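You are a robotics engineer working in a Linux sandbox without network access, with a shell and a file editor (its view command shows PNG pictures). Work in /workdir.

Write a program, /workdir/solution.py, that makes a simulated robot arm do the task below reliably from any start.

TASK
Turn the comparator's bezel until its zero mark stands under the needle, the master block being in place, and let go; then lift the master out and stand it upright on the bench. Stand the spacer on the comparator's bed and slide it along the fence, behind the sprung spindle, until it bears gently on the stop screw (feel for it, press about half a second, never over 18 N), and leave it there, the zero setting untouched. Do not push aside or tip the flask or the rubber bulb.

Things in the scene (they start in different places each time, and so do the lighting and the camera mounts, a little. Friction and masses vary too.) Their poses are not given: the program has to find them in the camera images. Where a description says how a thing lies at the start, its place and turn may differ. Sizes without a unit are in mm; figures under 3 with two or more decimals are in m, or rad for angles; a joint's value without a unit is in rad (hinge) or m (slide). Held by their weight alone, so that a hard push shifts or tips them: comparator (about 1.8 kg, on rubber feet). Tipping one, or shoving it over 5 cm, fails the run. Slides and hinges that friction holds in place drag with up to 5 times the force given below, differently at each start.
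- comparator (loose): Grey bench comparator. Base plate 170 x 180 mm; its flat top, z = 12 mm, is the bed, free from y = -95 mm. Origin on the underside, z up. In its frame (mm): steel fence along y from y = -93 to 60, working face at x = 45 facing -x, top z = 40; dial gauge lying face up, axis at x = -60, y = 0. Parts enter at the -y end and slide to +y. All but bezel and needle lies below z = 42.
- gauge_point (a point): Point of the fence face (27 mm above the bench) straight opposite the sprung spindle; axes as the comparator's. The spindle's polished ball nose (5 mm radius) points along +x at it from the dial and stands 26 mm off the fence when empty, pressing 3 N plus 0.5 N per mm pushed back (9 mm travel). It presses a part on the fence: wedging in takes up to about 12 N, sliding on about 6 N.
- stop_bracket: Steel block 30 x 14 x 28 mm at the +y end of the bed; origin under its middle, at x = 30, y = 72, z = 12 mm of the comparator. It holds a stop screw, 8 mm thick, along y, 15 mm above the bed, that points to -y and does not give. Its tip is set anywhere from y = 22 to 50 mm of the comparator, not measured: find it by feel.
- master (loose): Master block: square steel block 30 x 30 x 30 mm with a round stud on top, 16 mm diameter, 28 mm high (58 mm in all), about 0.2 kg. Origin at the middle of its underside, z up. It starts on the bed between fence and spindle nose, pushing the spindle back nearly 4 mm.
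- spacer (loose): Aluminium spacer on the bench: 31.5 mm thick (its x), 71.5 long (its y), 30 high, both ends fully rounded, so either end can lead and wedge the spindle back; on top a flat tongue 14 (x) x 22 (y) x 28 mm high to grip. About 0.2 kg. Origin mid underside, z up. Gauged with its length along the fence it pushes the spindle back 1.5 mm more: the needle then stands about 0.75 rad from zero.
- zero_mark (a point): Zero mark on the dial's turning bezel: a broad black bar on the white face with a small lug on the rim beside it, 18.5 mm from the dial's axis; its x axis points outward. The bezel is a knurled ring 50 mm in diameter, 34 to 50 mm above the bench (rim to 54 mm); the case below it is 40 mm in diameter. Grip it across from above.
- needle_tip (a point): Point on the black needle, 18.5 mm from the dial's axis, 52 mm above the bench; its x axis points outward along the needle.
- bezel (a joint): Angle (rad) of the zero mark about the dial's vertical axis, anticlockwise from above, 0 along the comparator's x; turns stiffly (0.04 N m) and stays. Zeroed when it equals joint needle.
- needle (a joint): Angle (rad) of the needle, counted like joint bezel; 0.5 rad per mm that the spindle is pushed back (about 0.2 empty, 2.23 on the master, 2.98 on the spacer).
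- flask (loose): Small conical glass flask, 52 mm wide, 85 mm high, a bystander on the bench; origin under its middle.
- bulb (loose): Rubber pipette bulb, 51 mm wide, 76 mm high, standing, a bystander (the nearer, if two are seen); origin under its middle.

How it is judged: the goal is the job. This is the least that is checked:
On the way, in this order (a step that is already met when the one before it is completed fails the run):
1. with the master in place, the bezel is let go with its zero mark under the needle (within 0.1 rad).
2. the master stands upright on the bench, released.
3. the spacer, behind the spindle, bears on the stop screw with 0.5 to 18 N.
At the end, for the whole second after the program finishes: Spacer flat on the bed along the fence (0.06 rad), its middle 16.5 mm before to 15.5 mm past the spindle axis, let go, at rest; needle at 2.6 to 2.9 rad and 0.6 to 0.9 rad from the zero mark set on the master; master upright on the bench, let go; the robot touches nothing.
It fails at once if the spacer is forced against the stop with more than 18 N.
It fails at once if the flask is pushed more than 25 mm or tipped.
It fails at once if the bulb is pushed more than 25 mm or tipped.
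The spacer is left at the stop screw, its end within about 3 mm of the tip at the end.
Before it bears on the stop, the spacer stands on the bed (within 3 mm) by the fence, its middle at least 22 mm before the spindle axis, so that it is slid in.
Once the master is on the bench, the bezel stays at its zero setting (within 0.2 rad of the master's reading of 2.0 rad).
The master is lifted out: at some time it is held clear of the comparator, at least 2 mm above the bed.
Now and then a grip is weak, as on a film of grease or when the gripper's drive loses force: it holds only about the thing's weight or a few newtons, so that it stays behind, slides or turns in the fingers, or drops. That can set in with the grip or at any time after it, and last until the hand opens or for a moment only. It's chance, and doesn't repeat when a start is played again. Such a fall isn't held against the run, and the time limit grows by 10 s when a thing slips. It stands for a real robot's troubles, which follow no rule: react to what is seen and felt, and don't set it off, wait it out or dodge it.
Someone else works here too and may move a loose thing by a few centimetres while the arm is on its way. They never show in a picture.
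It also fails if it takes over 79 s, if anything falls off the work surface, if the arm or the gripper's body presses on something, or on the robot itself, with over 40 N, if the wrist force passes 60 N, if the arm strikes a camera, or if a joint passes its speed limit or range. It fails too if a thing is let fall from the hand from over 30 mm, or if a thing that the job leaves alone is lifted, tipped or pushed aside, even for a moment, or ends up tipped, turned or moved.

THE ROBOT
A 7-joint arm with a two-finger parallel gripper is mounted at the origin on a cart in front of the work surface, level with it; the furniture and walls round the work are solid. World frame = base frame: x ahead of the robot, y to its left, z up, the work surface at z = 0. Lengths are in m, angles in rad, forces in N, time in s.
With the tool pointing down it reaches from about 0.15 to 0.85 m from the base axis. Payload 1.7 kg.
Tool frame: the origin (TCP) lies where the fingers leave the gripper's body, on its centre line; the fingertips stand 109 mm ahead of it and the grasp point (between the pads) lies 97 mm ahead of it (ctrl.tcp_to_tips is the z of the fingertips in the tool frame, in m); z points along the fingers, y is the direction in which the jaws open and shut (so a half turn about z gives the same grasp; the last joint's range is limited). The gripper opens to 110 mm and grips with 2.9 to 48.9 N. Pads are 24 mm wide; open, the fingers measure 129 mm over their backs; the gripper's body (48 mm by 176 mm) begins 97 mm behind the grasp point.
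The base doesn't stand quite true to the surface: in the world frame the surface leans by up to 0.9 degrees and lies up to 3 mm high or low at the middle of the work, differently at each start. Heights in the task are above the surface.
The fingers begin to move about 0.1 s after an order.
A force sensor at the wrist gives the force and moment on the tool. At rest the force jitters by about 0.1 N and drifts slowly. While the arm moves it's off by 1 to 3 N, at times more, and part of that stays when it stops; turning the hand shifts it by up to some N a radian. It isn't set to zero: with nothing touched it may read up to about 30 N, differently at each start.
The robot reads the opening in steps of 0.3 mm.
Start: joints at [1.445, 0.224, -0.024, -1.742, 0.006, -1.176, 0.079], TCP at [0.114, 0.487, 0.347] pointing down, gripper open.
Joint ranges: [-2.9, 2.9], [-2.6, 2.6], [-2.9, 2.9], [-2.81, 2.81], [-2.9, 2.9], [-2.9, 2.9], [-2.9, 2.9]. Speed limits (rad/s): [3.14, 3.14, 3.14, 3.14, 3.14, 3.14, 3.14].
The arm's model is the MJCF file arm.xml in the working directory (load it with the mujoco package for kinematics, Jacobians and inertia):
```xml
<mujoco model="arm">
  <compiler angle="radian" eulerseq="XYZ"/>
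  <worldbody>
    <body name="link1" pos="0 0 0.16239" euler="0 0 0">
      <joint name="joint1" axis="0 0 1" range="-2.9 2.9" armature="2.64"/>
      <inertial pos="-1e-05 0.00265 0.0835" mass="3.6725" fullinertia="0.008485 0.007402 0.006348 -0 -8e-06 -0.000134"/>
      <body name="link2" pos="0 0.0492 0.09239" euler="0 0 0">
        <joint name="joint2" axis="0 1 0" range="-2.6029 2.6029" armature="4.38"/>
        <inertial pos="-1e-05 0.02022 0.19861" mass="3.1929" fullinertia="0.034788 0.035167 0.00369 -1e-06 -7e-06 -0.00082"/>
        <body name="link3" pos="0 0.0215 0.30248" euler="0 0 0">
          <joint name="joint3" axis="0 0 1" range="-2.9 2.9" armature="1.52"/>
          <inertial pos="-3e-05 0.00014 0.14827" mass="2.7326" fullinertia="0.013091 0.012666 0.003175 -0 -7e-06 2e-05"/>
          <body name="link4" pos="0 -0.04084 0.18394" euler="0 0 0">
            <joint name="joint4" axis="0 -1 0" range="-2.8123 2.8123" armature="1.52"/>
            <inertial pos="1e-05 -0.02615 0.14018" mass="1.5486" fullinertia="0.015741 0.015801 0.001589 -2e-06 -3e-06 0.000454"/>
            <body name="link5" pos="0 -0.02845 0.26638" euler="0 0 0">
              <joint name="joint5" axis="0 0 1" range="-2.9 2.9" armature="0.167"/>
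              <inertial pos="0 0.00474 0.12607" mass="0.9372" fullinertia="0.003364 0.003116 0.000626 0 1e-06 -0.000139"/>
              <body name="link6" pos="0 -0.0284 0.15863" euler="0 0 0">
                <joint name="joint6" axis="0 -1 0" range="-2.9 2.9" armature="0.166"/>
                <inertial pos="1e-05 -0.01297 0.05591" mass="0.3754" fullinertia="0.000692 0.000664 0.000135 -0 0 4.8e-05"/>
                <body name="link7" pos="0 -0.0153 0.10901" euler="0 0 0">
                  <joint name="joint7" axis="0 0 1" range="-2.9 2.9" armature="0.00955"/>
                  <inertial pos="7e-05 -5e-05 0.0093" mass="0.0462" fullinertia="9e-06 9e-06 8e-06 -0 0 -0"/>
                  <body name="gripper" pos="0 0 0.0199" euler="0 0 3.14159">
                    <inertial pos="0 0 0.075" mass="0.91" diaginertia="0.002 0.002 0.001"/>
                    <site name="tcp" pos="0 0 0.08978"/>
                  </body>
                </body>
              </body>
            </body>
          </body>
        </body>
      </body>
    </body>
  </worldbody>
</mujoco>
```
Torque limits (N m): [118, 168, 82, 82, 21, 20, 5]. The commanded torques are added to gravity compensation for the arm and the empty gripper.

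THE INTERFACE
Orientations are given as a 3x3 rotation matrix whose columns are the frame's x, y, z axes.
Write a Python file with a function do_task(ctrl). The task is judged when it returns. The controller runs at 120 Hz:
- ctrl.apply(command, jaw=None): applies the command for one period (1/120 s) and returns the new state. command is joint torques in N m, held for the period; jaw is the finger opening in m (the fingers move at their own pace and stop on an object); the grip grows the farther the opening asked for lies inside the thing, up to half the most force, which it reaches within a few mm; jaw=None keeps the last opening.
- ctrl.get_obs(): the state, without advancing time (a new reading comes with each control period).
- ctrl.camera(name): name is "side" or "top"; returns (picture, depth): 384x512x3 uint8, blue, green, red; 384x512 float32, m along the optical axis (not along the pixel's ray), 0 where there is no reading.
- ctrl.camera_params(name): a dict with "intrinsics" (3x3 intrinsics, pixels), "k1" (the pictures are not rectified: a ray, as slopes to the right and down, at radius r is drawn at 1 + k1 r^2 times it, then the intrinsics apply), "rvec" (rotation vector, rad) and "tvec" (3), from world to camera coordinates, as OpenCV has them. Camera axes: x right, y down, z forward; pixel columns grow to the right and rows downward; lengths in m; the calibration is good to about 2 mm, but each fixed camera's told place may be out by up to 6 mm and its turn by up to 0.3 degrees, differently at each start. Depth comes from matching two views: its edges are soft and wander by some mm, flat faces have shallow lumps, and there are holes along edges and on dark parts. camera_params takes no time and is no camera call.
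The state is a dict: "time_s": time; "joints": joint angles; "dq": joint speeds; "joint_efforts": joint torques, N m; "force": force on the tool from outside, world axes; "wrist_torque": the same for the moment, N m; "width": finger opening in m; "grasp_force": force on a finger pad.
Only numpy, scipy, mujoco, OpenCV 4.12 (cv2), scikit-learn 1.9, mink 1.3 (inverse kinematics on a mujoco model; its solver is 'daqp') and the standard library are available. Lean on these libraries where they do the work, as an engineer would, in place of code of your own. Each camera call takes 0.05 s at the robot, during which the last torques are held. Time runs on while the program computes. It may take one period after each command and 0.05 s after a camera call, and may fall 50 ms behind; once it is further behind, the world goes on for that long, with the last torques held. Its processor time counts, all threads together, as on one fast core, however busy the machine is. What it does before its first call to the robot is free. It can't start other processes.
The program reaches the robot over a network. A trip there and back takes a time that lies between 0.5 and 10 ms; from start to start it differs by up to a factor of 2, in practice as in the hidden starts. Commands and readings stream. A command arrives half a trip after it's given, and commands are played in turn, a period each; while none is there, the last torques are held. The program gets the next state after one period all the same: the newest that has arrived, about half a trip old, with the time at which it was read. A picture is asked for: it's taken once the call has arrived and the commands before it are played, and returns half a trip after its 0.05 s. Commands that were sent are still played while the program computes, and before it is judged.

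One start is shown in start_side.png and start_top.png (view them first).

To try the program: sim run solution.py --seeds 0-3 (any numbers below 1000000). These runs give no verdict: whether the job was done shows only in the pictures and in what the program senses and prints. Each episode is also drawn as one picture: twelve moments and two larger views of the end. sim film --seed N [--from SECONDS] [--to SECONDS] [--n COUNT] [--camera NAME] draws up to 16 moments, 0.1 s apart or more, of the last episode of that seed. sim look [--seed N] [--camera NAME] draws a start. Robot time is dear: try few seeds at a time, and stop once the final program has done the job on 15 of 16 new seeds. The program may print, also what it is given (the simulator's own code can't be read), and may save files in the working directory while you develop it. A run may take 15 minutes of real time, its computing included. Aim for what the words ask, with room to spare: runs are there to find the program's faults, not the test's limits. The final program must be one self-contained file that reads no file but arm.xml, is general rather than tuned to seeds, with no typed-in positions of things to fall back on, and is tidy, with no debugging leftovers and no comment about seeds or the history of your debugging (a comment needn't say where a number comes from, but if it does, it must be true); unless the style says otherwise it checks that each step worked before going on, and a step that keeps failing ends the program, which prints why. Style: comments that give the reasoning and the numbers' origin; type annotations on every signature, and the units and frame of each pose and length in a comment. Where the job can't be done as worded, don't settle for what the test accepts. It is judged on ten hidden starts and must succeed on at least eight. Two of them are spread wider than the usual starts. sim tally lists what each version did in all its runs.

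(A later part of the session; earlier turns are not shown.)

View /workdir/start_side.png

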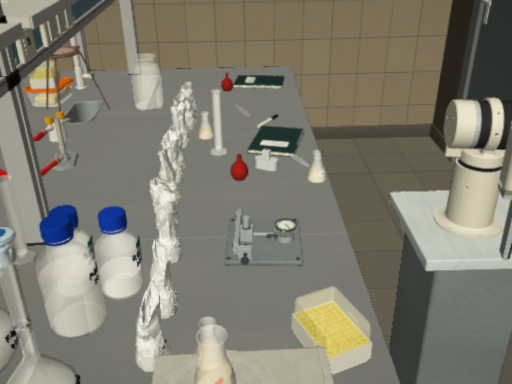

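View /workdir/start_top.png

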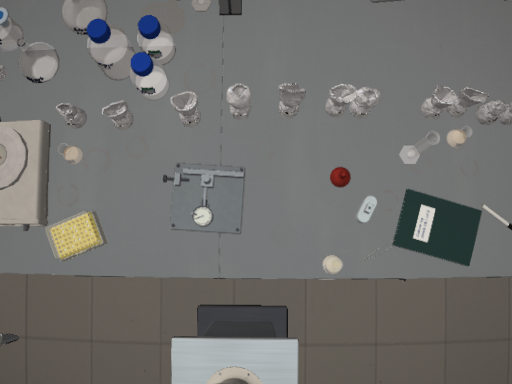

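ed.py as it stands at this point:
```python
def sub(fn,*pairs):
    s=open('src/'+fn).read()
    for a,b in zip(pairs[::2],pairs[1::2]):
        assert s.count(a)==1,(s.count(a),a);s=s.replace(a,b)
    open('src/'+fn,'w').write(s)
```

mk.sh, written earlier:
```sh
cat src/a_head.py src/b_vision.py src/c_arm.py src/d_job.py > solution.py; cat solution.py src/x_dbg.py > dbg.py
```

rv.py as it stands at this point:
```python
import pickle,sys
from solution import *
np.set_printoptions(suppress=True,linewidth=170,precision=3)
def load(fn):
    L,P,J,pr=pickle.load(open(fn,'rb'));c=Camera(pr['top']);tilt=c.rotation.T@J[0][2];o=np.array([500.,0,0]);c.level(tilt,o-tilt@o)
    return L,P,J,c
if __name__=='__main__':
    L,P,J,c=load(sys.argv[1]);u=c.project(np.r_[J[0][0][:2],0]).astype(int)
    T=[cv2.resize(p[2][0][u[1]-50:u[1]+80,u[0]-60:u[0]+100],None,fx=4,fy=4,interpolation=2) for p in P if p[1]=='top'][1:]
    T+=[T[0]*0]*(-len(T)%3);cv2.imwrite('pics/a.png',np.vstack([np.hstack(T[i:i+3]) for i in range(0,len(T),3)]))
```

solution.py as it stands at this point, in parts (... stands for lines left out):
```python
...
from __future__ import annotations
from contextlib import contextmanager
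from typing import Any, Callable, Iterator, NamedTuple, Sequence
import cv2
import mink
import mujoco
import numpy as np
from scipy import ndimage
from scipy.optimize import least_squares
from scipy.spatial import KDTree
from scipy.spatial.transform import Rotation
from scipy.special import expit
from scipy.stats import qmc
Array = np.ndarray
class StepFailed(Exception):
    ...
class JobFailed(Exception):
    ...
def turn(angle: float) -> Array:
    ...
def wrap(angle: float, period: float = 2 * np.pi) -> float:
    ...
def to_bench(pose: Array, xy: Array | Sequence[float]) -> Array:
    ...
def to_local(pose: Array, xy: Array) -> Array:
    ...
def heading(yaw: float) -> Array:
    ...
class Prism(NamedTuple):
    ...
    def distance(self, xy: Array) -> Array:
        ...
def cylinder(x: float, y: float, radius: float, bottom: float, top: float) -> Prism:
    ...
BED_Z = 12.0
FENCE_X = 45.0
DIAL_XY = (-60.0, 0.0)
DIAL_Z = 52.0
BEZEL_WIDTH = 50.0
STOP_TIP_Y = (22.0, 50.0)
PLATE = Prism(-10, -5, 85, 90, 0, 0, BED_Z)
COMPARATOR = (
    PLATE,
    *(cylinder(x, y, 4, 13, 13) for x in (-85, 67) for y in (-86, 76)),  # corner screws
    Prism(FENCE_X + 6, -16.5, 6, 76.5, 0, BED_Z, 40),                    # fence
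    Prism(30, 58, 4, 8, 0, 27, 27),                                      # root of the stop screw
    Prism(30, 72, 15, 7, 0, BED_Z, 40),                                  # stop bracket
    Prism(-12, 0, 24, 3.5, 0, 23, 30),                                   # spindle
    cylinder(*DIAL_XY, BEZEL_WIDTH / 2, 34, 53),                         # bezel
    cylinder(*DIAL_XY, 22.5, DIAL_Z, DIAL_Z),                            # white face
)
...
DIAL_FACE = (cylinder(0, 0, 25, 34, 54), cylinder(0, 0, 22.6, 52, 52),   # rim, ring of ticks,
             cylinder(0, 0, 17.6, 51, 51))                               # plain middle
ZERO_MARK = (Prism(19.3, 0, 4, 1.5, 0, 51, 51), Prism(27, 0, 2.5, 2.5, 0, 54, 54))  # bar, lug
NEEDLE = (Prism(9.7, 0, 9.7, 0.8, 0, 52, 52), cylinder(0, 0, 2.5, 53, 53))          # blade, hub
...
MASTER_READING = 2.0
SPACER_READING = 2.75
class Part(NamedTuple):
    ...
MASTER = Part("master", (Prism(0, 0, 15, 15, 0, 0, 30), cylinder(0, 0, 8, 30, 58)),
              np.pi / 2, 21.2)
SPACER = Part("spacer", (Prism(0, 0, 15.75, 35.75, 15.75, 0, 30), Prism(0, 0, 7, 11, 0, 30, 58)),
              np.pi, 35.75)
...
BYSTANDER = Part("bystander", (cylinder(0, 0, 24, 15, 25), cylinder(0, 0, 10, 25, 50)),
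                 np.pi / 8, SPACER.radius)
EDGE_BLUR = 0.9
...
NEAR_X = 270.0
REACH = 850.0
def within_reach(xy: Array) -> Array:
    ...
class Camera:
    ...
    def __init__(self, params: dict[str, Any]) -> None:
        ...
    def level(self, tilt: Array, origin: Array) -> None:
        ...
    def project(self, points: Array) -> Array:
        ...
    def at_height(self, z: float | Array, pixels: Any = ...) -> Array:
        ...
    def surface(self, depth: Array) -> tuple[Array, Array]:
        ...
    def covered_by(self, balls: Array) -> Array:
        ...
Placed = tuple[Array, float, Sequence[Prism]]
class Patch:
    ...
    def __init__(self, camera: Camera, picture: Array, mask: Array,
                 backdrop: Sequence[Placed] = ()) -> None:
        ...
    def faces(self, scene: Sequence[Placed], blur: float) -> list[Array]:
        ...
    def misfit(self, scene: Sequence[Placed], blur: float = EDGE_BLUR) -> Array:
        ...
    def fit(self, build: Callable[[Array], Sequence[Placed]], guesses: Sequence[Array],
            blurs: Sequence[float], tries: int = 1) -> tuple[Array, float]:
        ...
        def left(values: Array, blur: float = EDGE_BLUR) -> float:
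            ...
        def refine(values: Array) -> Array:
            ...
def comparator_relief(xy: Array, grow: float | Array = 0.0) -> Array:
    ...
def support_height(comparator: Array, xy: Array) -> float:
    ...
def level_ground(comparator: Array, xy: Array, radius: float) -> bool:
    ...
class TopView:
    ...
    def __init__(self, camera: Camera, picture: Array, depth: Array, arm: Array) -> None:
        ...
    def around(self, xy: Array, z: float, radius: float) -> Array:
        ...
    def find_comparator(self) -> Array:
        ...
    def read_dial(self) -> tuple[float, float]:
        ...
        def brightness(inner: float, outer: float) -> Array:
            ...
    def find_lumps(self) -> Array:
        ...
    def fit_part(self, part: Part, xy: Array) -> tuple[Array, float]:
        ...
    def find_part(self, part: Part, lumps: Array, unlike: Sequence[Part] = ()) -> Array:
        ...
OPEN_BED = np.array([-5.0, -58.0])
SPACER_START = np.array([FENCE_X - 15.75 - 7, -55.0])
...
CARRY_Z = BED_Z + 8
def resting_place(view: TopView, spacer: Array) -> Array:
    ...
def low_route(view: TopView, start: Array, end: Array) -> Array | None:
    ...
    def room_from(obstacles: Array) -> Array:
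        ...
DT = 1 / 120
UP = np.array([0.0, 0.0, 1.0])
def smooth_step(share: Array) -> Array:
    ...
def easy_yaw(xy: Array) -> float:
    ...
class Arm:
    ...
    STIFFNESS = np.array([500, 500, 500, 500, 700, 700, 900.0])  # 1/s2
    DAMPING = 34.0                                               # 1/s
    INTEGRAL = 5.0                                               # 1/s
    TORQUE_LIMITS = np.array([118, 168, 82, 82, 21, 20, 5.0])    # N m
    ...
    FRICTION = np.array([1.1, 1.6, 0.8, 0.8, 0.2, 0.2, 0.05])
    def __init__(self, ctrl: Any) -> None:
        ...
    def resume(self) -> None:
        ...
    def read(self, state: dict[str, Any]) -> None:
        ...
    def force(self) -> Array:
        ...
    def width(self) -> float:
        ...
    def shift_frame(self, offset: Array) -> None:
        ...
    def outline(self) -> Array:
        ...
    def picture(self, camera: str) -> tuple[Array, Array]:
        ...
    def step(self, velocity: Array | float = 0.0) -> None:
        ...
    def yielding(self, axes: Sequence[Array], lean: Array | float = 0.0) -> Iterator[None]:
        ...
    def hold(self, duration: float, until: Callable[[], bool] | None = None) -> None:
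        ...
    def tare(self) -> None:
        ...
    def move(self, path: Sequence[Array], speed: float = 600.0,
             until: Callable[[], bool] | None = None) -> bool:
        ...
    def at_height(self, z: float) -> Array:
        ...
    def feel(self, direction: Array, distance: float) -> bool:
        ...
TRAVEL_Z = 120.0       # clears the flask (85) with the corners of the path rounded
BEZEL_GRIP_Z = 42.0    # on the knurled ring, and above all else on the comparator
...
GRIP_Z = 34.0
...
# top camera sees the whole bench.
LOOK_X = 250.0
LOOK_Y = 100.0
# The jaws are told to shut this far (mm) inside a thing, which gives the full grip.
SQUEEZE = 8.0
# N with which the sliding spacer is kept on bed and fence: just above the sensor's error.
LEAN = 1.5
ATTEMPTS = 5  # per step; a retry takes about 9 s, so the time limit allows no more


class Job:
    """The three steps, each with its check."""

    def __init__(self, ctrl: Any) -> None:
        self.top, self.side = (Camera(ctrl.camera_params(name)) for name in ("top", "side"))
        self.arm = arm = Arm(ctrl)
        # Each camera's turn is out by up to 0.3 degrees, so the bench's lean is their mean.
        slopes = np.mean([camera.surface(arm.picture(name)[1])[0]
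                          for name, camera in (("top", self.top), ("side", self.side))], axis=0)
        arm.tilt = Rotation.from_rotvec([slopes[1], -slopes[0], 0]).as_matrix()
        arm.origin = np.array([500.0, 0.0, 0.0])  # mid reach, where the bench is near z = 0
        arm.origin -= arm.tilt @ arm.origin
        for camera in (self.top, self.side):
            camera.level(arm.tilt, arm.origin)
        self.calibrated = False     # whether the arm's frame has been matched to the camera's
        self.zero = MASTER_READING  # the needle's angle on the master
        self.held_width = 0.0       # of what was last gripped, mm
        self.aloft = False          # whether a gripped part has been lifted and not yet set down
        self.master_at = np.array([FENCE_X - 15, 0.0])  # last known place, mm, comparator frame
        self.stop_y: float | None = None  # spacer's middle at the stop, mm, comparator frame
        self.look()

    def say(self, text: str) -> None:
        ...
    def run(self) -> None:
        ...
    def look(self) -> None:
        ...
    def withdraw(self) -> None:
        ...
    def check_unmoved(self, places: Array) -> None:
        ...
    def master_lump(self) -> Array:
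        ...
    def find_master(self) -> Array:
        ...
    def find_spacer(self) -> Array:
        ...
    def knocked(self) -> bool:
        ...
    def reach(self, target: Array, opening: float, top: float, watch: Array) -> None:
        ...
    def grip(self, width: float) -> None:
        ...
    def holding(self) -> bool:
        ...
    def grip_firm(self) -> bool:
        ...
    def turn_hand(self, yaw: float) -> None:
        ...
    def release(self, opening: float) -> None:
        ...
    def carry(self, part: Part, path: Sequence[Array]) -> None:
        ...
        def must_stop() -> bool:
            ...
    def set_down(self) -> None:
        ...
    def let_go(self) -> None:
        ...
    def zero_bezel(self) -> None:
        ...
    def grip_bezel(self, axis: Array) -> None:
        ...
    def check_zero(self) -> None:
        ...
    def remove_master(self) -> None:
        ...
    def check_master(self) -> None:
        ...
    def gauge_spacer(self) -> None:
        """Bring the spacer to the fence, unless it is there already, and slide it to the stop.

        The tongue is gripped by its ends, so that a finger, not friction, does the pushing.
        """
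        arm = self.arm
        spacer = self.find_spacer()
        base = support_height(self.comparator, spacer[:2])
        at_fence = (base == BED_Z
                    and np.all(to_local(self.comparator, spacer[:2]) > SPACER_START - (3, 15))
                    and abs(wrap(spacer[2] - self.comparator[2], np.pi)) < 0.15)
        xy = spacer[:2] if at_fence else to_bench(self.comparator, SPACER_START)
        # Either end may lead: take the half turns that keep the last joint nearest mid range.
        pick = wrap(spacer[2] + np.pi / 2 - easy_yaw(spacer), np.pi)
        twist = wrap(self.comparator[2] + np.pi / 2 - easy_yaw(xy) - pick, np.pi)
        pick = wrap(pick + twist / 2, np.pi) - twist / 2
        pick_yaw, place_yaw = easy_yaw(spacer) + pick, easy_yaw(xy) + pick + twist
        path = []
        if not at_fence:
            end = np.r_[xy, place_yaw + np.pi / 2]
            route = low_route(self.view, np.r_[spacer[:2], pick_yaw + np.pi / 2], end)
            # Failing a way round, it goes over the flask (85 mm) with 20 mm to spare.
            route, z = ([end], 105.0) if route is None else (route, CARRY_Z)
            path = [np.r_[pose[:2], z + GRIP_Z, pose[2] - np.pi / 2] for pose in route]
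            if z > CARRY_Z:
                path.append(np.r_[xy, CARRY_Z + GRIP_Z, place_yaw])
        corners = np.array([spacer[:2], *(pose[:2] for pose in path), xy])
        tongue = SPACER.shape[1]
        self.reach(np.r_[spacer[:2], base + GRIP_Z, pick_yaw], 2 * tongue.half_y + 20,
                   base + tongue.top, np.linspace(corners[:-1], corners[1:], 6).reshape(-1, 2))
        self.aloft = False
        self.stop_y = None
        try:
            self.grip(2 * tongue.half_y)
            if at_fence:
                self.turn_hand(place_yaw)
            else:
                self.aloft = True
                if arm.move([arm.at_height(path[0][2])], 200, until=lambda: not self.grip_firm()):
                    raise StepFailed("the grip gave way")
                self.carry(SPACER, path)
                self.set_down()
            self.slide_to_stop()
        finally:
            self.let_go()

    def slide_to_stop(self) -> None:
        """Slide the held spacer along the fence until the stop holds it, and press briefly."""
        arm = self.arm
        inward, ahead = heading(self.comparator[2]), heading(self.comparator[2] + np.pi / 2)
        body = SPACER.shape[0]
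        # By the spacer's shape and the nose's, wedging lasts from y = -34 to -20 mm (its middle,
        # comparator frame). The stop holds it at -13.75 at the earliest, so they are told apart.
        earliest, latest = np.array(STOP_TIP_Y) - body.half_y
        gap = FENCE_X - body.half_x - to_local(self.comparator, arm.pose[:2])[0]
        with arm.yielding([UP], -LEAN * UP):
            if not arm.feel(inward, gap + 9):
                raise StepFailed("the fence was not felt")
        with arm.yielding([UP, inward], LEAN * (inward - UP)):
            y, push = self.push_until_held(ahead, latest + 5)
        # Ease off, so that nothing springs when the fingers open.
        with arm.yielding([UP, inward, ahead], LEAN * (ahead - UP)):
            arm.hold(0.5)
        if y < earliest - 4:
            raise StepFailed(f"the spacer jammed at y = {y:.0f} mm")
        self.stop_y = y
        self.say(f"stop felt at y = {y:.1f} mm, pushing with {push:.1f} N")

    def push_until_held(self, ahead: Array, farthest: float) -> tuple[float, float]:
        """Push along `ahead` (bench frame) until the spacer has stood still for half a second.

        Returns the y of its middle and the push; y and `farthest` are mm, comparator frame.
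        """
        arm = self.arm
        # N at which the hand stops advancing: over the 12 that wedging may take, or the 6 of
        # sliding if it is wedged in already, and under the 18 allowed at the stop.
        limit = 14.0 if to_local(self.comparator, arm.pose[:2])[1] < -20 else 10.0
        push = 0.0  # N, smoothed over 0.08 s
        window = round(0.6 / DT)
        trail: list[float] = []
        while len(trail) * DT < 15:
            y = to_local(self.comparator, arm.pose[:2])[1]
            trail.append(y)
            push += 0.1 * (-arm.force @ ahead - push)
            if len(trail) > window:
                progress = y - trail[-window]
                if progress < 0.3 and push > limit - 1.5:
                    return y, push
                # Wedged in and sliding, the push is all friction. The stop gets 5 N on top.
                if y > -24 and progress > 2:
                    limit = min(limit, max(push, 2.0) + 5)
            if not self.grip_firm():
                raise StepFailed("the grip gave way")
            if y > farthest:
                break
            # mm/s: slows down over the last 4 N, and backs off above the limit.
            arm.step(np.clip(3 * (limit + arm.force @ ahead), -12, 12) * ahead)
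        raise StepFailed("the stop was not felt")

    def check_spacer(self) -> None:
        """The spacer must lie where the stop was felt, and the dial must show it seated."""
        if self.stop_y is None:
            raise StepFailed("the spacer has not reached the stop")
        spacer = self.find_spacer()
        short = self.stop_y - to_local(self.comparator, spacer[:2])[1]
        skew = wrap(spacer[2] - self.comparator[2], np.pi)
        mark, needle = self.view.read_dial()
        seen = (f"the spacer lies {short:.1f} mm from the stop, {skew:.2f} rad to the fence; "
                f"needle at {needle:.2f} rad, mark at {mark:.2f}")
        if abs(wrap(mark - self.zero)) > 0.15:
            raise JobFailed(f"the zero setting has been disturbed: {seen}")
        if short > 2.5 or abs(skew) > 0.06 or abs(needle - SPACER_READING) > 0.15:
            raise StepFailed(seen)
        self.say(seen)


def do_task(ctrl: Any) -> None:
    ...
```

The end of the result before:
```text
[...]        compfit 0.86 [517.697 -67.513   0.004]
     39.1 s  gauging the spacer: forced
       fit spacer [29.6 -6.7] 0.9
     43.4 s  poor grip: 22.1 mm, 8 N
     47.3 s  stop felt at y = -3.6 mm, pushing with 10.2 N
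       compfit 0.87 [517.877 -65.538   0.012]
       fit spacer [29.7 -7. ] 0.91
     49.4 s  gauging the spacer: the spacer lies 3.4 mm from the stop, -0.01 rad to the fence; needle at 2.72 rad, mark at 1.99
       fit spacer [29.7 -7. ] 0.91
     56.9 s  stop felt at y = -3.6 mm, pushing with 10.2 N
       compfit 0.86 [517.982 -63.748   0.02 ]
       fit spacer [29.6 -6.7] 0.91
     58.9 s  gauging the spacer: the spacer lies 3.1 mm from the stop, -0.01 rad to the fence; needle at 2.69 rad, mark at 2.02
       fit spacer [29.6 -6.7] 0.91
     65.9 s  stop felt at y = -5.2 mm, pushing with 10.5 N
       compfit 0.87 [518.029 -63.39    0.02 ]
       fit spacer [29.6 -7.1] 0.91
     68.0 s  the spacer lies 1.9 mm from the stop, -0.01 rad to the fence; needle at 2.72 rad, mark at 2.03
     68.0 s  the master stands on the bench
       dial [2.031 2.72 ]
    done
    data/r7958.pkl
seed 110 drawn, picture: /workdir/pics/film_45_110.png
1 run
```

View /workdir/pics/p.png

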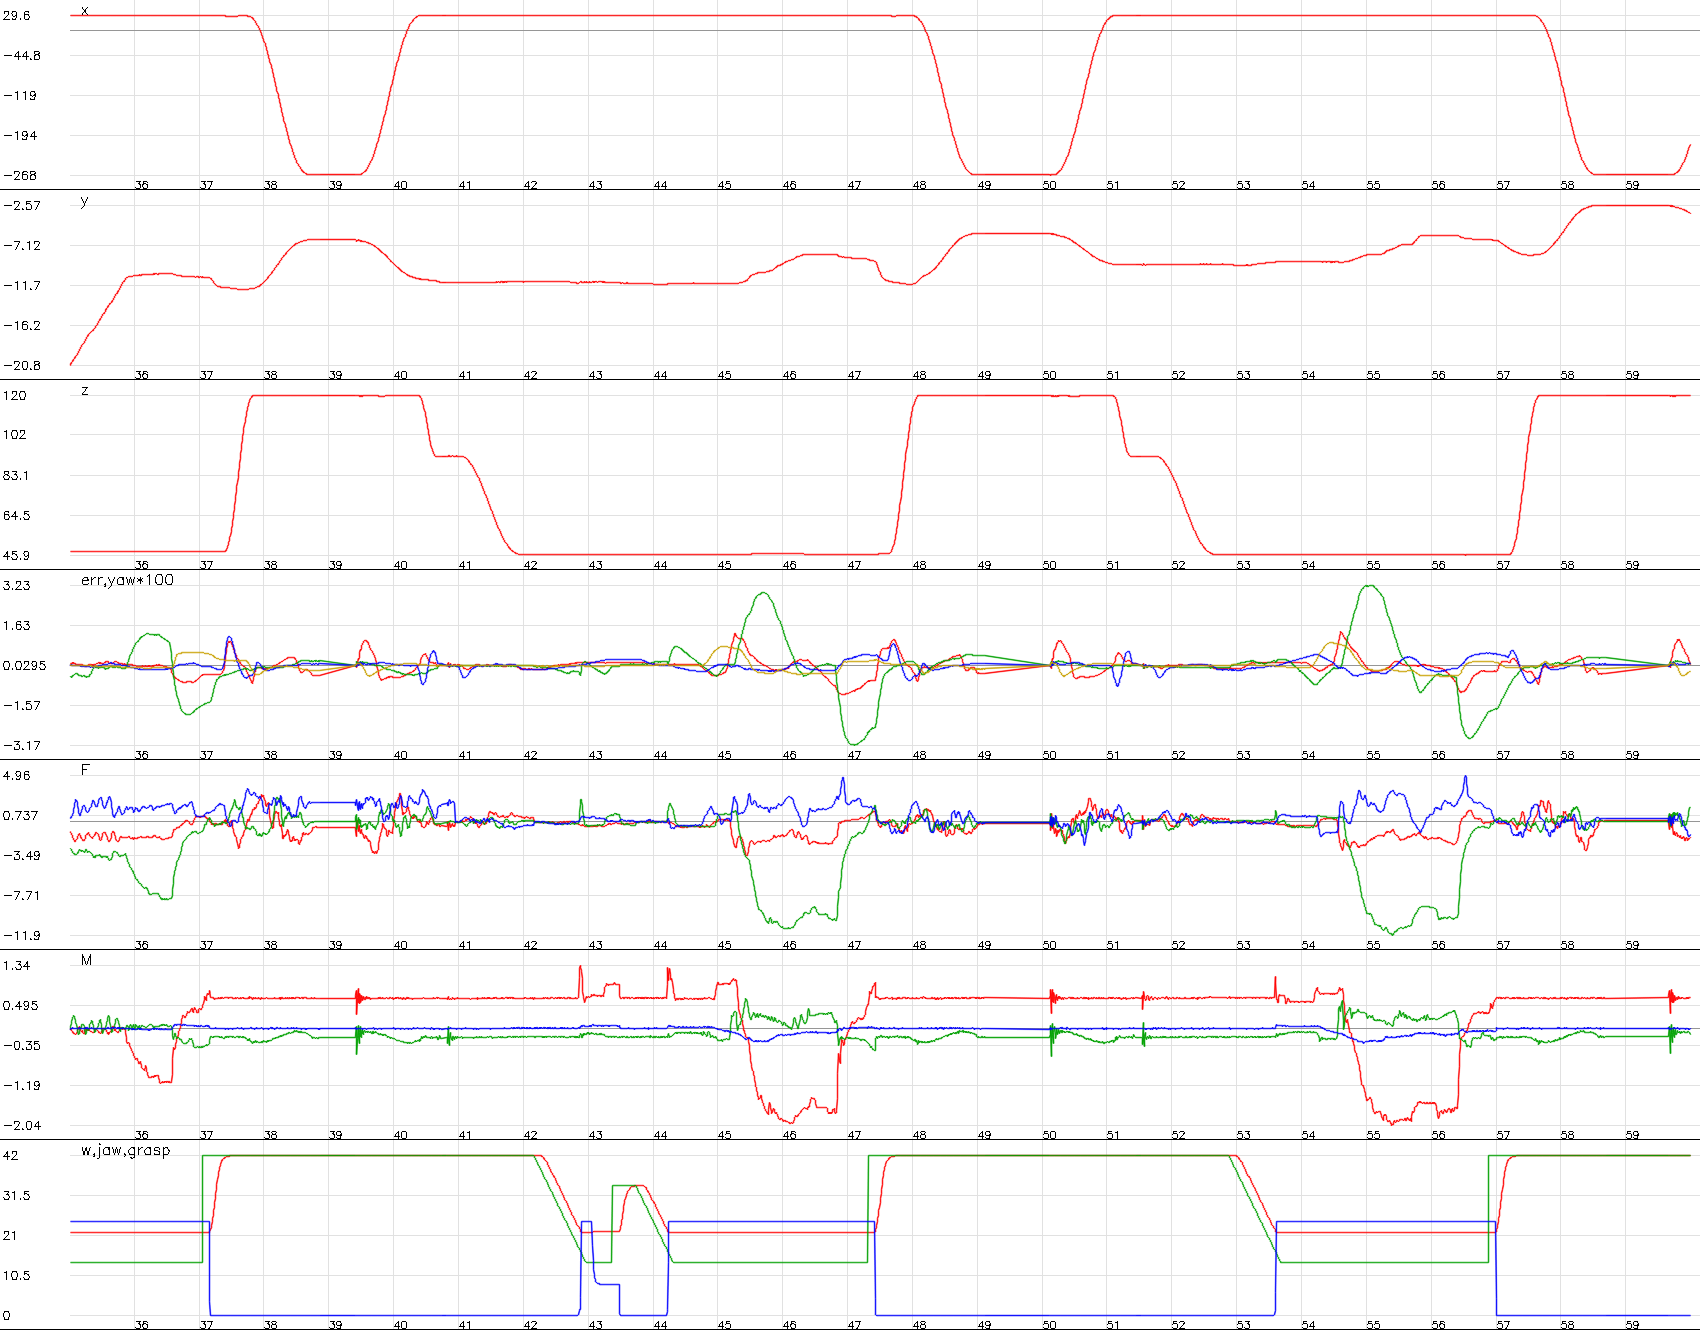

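```bash
cd /workdir; python - <<'E'
from ed import sub
sub('d_job.py','''        self.stop_y: float | None = None  # spacer's middle at the stop, mm, comparator frame
''','''        self.stop_xy: Array | None = None  # spacer's middle at the stop, mm, bench frame
        self.drag = 6.0             # N to slide the wedged spacer: the task's figure until felt
''','        self.stop_y = None\n','        self.stop_xy = None\n','        self.stop_y = y\n','        self.stop_xy = arm.pose[:2].copy()\n','if self.stop_y is None','if self.stop_xy is None',
'short = self.stop_y - to_local(self.comparator, spacer[:2])[1]','short = (self.stop_xy - spacer[:2]) @ turn(self.comparator[2])[:, 1]',
'''        # N at which the hand stops advancing: over the 12 that wedging may take, or the 6 of
        # sliding if it is wedged in already, and under the 18 allowed at the stop.
        limit = 14.0 if to_local(self.comparator, arm.pose[:2])[1] < -20 else 10.0
''','''        # N at which the hand stops advancing; at first over the 12 that wedging may take.
        limit = 14.0 if to_local(self.comparator, arm.pose[:2])[1] < -20 else self.drag + PRESS
''','push > limit - 1.5','push > limit - 1','''friction. The stop gets 5 N on top.
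                if y > -24 and progress > 2:
                    limit = min(limit, max(push, 2.0) + 5)
''','''friction. It measures about 3 N; the
                # floor keeps a dip in the reading from stalling the slide short of the stop.
                if y > -24 and progress > 2:
                    self.drag = min(limit - PRESS, max(push, 2.7))
                    limit = self.drag + PRESS
''','ATTEMPTS = 5 ','''# N put on the stop, on top of the sliding friction. Far below the 18 allowed, because a push
# of 11 N in all can already shift the comparator on its feet.
PRESS = 3.5
ATTEMPTS = 5 ''')
E
sh mk.sh; grep -n 'stop_y' solution.py; awk 'length>100' solution.py; sim run solution.py --seeds 200-203 | grep -v -e printed -e drawn -e 'master stands'
```

```text
seed 200: ran (45.68 s, 1.63 s of it while the program computed)
  peaks (forces smoothed over 0.04 s; joint_speed as a share of its limit): {'wrist_N': 6.96, 'joint_speed': 0.64}
     14.2 s  bezel zeroed: mark at 1.99 rad, needle at 1.96
     30.4 s  poor grip: 22.1 mm, 6 N
     41.9 s  stop felt at y = -6.3 mm, pushing with 6.7 N
     44.0 s  the spacer lies 0.1 mm from the stop, -0.00 rad to the fence; needle at 2.72 rad, mark at 1.98
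    done
seed 201: ran (43.48 s, 1.72 s of it while the program computed)
  peaks (forces smoothed over 0.04 s; joint_speed as a share of its limit): {'wrist_N': 7.54, 'joint_speed': 0.67}
     14.7 s  bezel zeroed: mark at 2.06 rad, needle at 1.96
     39.6 s  stop felt at y = 2.8 mm, pushing with 6.6 N
     41.7 s  the spacer lies 0.2 mm from the stop, 0.01 rad to the fence; needle at 2.69 rad, mark at 2.07
    done
seed 202: ran (45.34 s, 1.61 s of it while the program computed)
  peaks (forces smoothed over 0.04 s; joint_speed as a share of its limit): {'wrist_N': 6.68, 'joint_speed': 0.71}
     14.1 s  bezel zeroed: mark at 2.00 rad, needle at 2.00
     18.4 s  poor grip: 15.8 mm, 8 N
     41.6 s  stop felt at y = 8.2 mm, pushing with 6.6 N
     43.6 s  the spacer lies -0.4 mm from the stop, -0.00 rad to the fence; needle at 2.70 rad, mark at 2.00
    done
seed 203: ran (44.79 s, 2.4 s of it while the program computed)
  peaks (forces smoothed over 0.04 s; joint_speed as a share of its limit): {'wrist_N': 8.71, 'joint_speed': 0.69}; upsets: ['spacer was moved 23 mm at 26.5 s']
     14.2 s  bezel zeroed: mark at 2.01 rad, needle at 1.97
     27.6 s  gauging the spacer: something has been moved
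     29.0 s  gauging the spacer: the spacer has not reached the stop
     41.0 s  stop felt at y = -10.0 mm, pushing with 6.8 N
     43.0 s  the spacer lies -0.3 mm from the stop, 0.00 rad to the fence; needle at 2.71 rad, mark at 2.00
    done
4 run
```

```bash
cd /workdir; sim run solution.py --seeds 204-215 | grep -v -e printed -e drawn -e 'master stands'; sim tally | tail -2; python - <<'E'
import cv2,glob,numpy as np
T=[cv2.resize(cv2.imread(glob.glob(f'pics/film_*_{s}.png')[0])[815:985,170:410],None,fx=2,fy=2,interpolation=2) for s in range(200,216)]
cv2.imwrite('pics/a.png',np.vstack([np.hstack(T[i:i+4]) for i in range(0,16,4)]))
import ast
for n in ast.walk(ast.parse(open('solution.py').read())):
    if isinstance(n,ast.FunctionDef) and (n.returns is None or any(a.annotation is None and a.arg!='self' for a in n.args.args)):print('unannotated',n.name)
E
grep -n -i -e seed -e pickle -e 'open(' solution.py
```

View /workdir/pics/a.png

```text
seed 204: ran (42.58 s, 1.73 s of it while the program computed)
  peaks (forces smoothed over 0.04 s; joint_speed as a share of its limit): {'wrist_N': 6.84, 'joint_speed': 0.7}
     13.7 s  bezel zeroed: mark at 1.98 rad, needle at 1.97
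     38.8 s  stop felt at y = -11.5 mm, pushing with 6.5 N
     40.9 s  the spacer lies -0.2 mm from the stop, 0.00 rad to the fence; needle at 2.71 rad, mark at 1.99
    done
seed 205: ran (41.8 s, 1.66 s of it while the program computed)
  peaks (forces smoothed over 0.04 s; joint_speed as a share of its limit): {'wrist_N': 7.31, 'joint_speed': 0.64}; upsets: ['spacer was moved 21 mm at 2.6 s']
     14.1 s  bezel zeroed: mark at 1.99 rad, needle at 1.99
     38.0 s  stop felt at y = 4.1 mm, pushing with 6.7 N
     40.1 s  the spacer lies 0.1 mm from the stop, -0.00 rad to the fence; needle at 2.70 rad, mark at 1.98
    done
seed 206: ran (41.69 s, 1.68 s of it while the program computed)
  peaks (forces smoothed over 0.04 s; joint_speed as a share of its limit): {'wrist_N': 6.94, 'joint_speed': 0.64}; upsets: ['spacer was moved 22 mm at 19.4 s']
     14.0 s  bezel zeroed: mark at 2.02 rad, needle at 2.00
     38.0 s  stop felt at y = 13.3 mm, pushing with 6.5 N
     40.0 s  the spacer lies -0.5 mm from the stop, 0.01 rad to the fence; needle at 2.75 rad, mark at 2.02
    done
seed 207: ran (42.68 s, 1.75 s of it while the program computed)
  peaks (forces smoothed over 0.04 s; joint_speed as a share of its limit): {'wrist_N': 6.83, 'joint_speed': 0.64}; upsets: ['spacer was moved 16 mm at 2.1 s']
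     14.4 s  bezel zeroed: mark at 1.99 rad, needle at 1.98
     38.9 s  stop felt at y = 3.2 mm, pushing with 6.6 N
     41.0 s  the spacer lies 0.0 mm from the stop, -0.01 rad to the fence; needle at 2.69 rad, mark at 1.99
    done
seed 208: ran (41.92 s, 1.63 s of it while the program computed)
  peaks (forces smoothed over 0.04 s; joint_speed as a share of its limit): {'wrist_N': 6.58, 'joint_speed': 0.64}
     13.7 s  bezel zeroed: mark at 2.02 rad, needle at 1.98
     38.2 s  stop felt at y = 12.5 mm, pushing with 6.6 N
     40.2 s  the spacer lies 0.0 mm from the stop, -0.01 rad to the fence; needle at 2.72 rad, mark at 2.02
    done
seed 209: ran (45.4 s, 1.68 s of it while the program computed)
  peaks (forces smoothed over 0.04 s; joint_speed as a share of its limit): {'wrist_N': 6.99, 'joint_speed': 0.64}
     14.0 s  bezel zeroed: mark at 2.05 rad, needle at 1.98
     41.6 s  stop felt at y = 13.6 mm, pushing with 6.6 N
     43.7 s  the spacer lies 0.2 mm from the stop, 0.00 rad to the fence; needle at 2.69 rad, mark at 2.04
    done
seed 210: ran (43.71 s, 1.55 s of it while the program computed)
  peaks (forces smoothed over 0.04 s; joint_speed as a share of its limit): {'wrist_N': 6.96, 'joint_speed': 0.71}; upsets: ['spacer was moved 23 mm at 20.0 s']
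     14.4 s  bezel zeroed: mark at 2.02 rad, needle at 1.98
     40.0 s  stop felt at y = 13.0 mm, pushing with 6.3 N
     42.0 s  the spacer lies -0.1 mm from the stop, 0.00 rad to the fence; needle at 2.74 rad, mark at 2.01
    done
seed 211: ran (40.52 s, 1.83 s of it while the program computed)
  peaks (forces smoothed over 0.04 s; joint_speed as a share of its limit): {'wrist_N': 6.75, 'joint_speed': 0.64}; upsets: ['spacer was moved 22 mm at 20.1 s']
     13.9 s  bezel zeroed: mark at 1.97 rad, needle at 1.96
     36.8 s  stop felt at y = -8.8 mm, pushing with 6.4 N
     38.8 s  the spacer lies -0.2 mm from the stop, -0.00 rad to the fence; needle at 2.70 rad, mark at 1.97
    done
seed 212: ran (43.18 s, 1.9 s of it while the program computed)
  peaks (forces smoothed over 0.04 s; joint_speed as a share of its limit): {'wrist_N': 7.17, 'joint_speed': 0.64}
     13.7 s  bezel zeroed: mark at 2.02 rad, needle at 1.99
     39.4 s  stop felt at y = 15.1 mm, pushing with 6.7 N
     41.4 s  the spacer lies 0.3 mm from the stop, 0.01 rad to the fence; needle at 2.71 rad, mark at 2.01
    done
seed 213: ran (42.32 s, 1.68 s of it while the program computed)
  peaks (forces smoothed over 0.04 s; joint_speed as a share of its limit): {'wrist_N': 7.1, 'joint_speed': 0.64}
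     13.2 s  bezel zeroed: mark at 2.00 rad, needle at 1.96
     38.5 s  stop felt at y = 9.2 mm, pushing with 6.5 N
     40.6 s  the spacer lies -0.4 mm from the stop, -0.00 rad to the fence; needle at 2.71 rad, mark at 1.99
    done
seed 214: ran (48.96 s, 2.19 s of it while the program computed)
  peaks (forces smoothed over 0.04 s; joint_speed as a share of its limit): {'wrist_N': 8.81, 'joint_speed': 0.64}; upsets: ['spacer was moved 24 mm at 27.5 s']
     14.1 s  bezel zeroed: mark at 2.04 rad, needle at 2.00
     19.7 s  taking the master out: the grip gave way
     21.4 s  taking the master out: the master is not on the bench
     45.2 s  stop felt at y = -7.2 mm, pushing with 6.6 N
     47.2 s  the spacer lies 0.1 mm from the stop, -0.00 rad to the fence; needle at 2.74 rad, mark at 2.03
    done
seed 215: ran (41.68 s, 1.76 s of it while the program computed)
  peaks (forces smoothed over 0.04 s; joint_speed as a share of its limit): {'wrist_N': 6.84, 'joint_speed': 0.64}; upsets: ['spacer was moved 25 mm at 3.3 s']
     14.6 s  bezel zeroed: mark at 2.01 rad, needle at 2.00
     37.9 s  stop felt at y = -6.4 mm, pushing with 6.3 N
     40.0 s  the spacer lies 0.5 mm from the stop, -0.01 rad to the fence; needle at 2.73 rad, mark at 2.01
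    done
12 run
version 10, inj.py: 1 runs, on seeds 110; peak wrist force 12 N, highest fall 0 mm, largest shift of a thing to be left alone 0 mm
version 11, solution.py as it stands: 16 runs, on seeds 200-215; peak wrist force 9 N, highest fall 0 mm, largest shift of a thing to be left alone 0 mm
```

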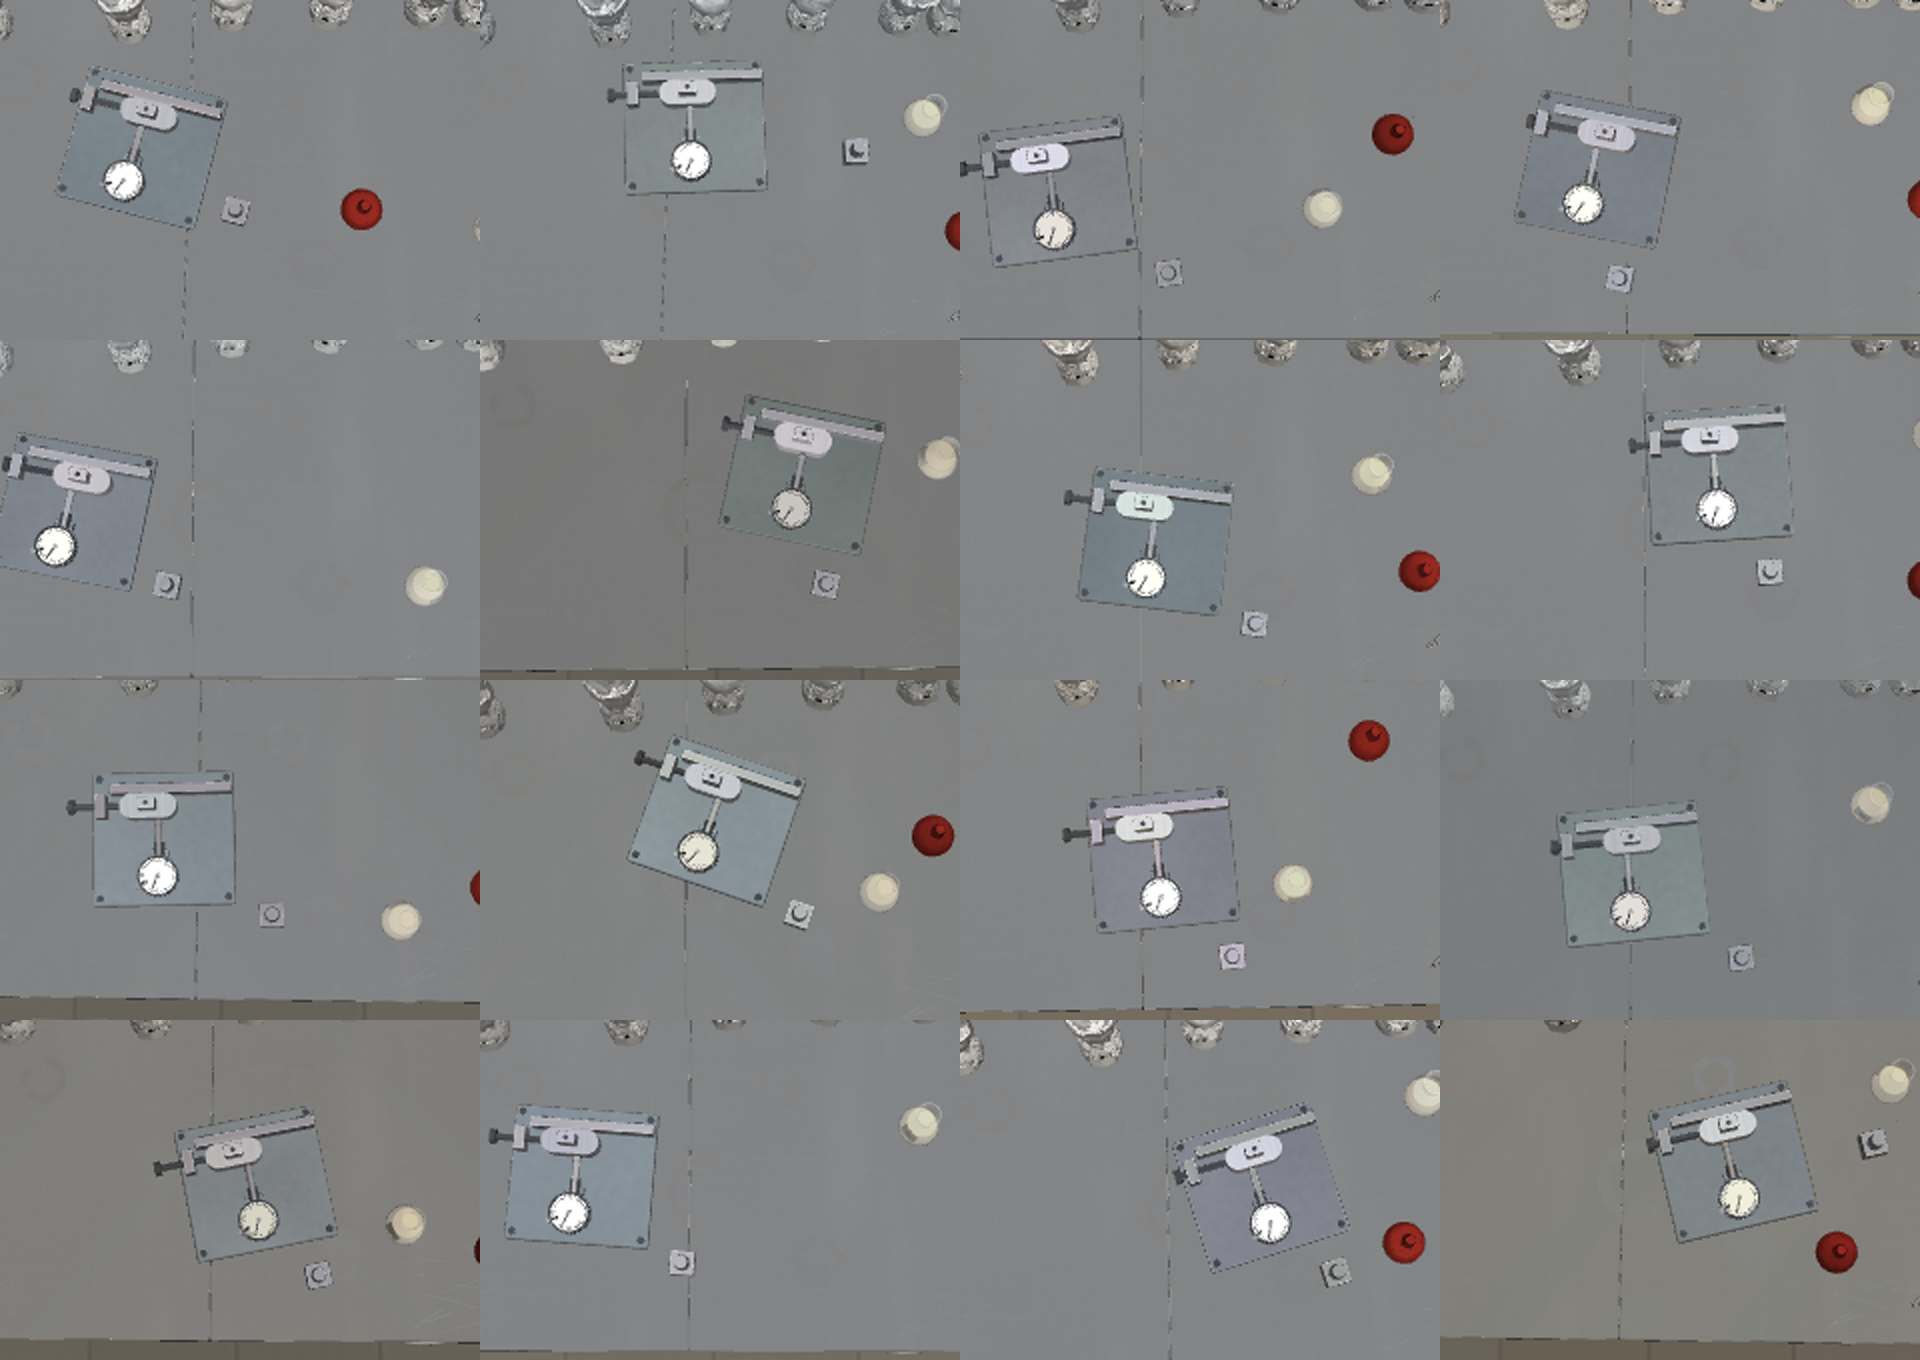

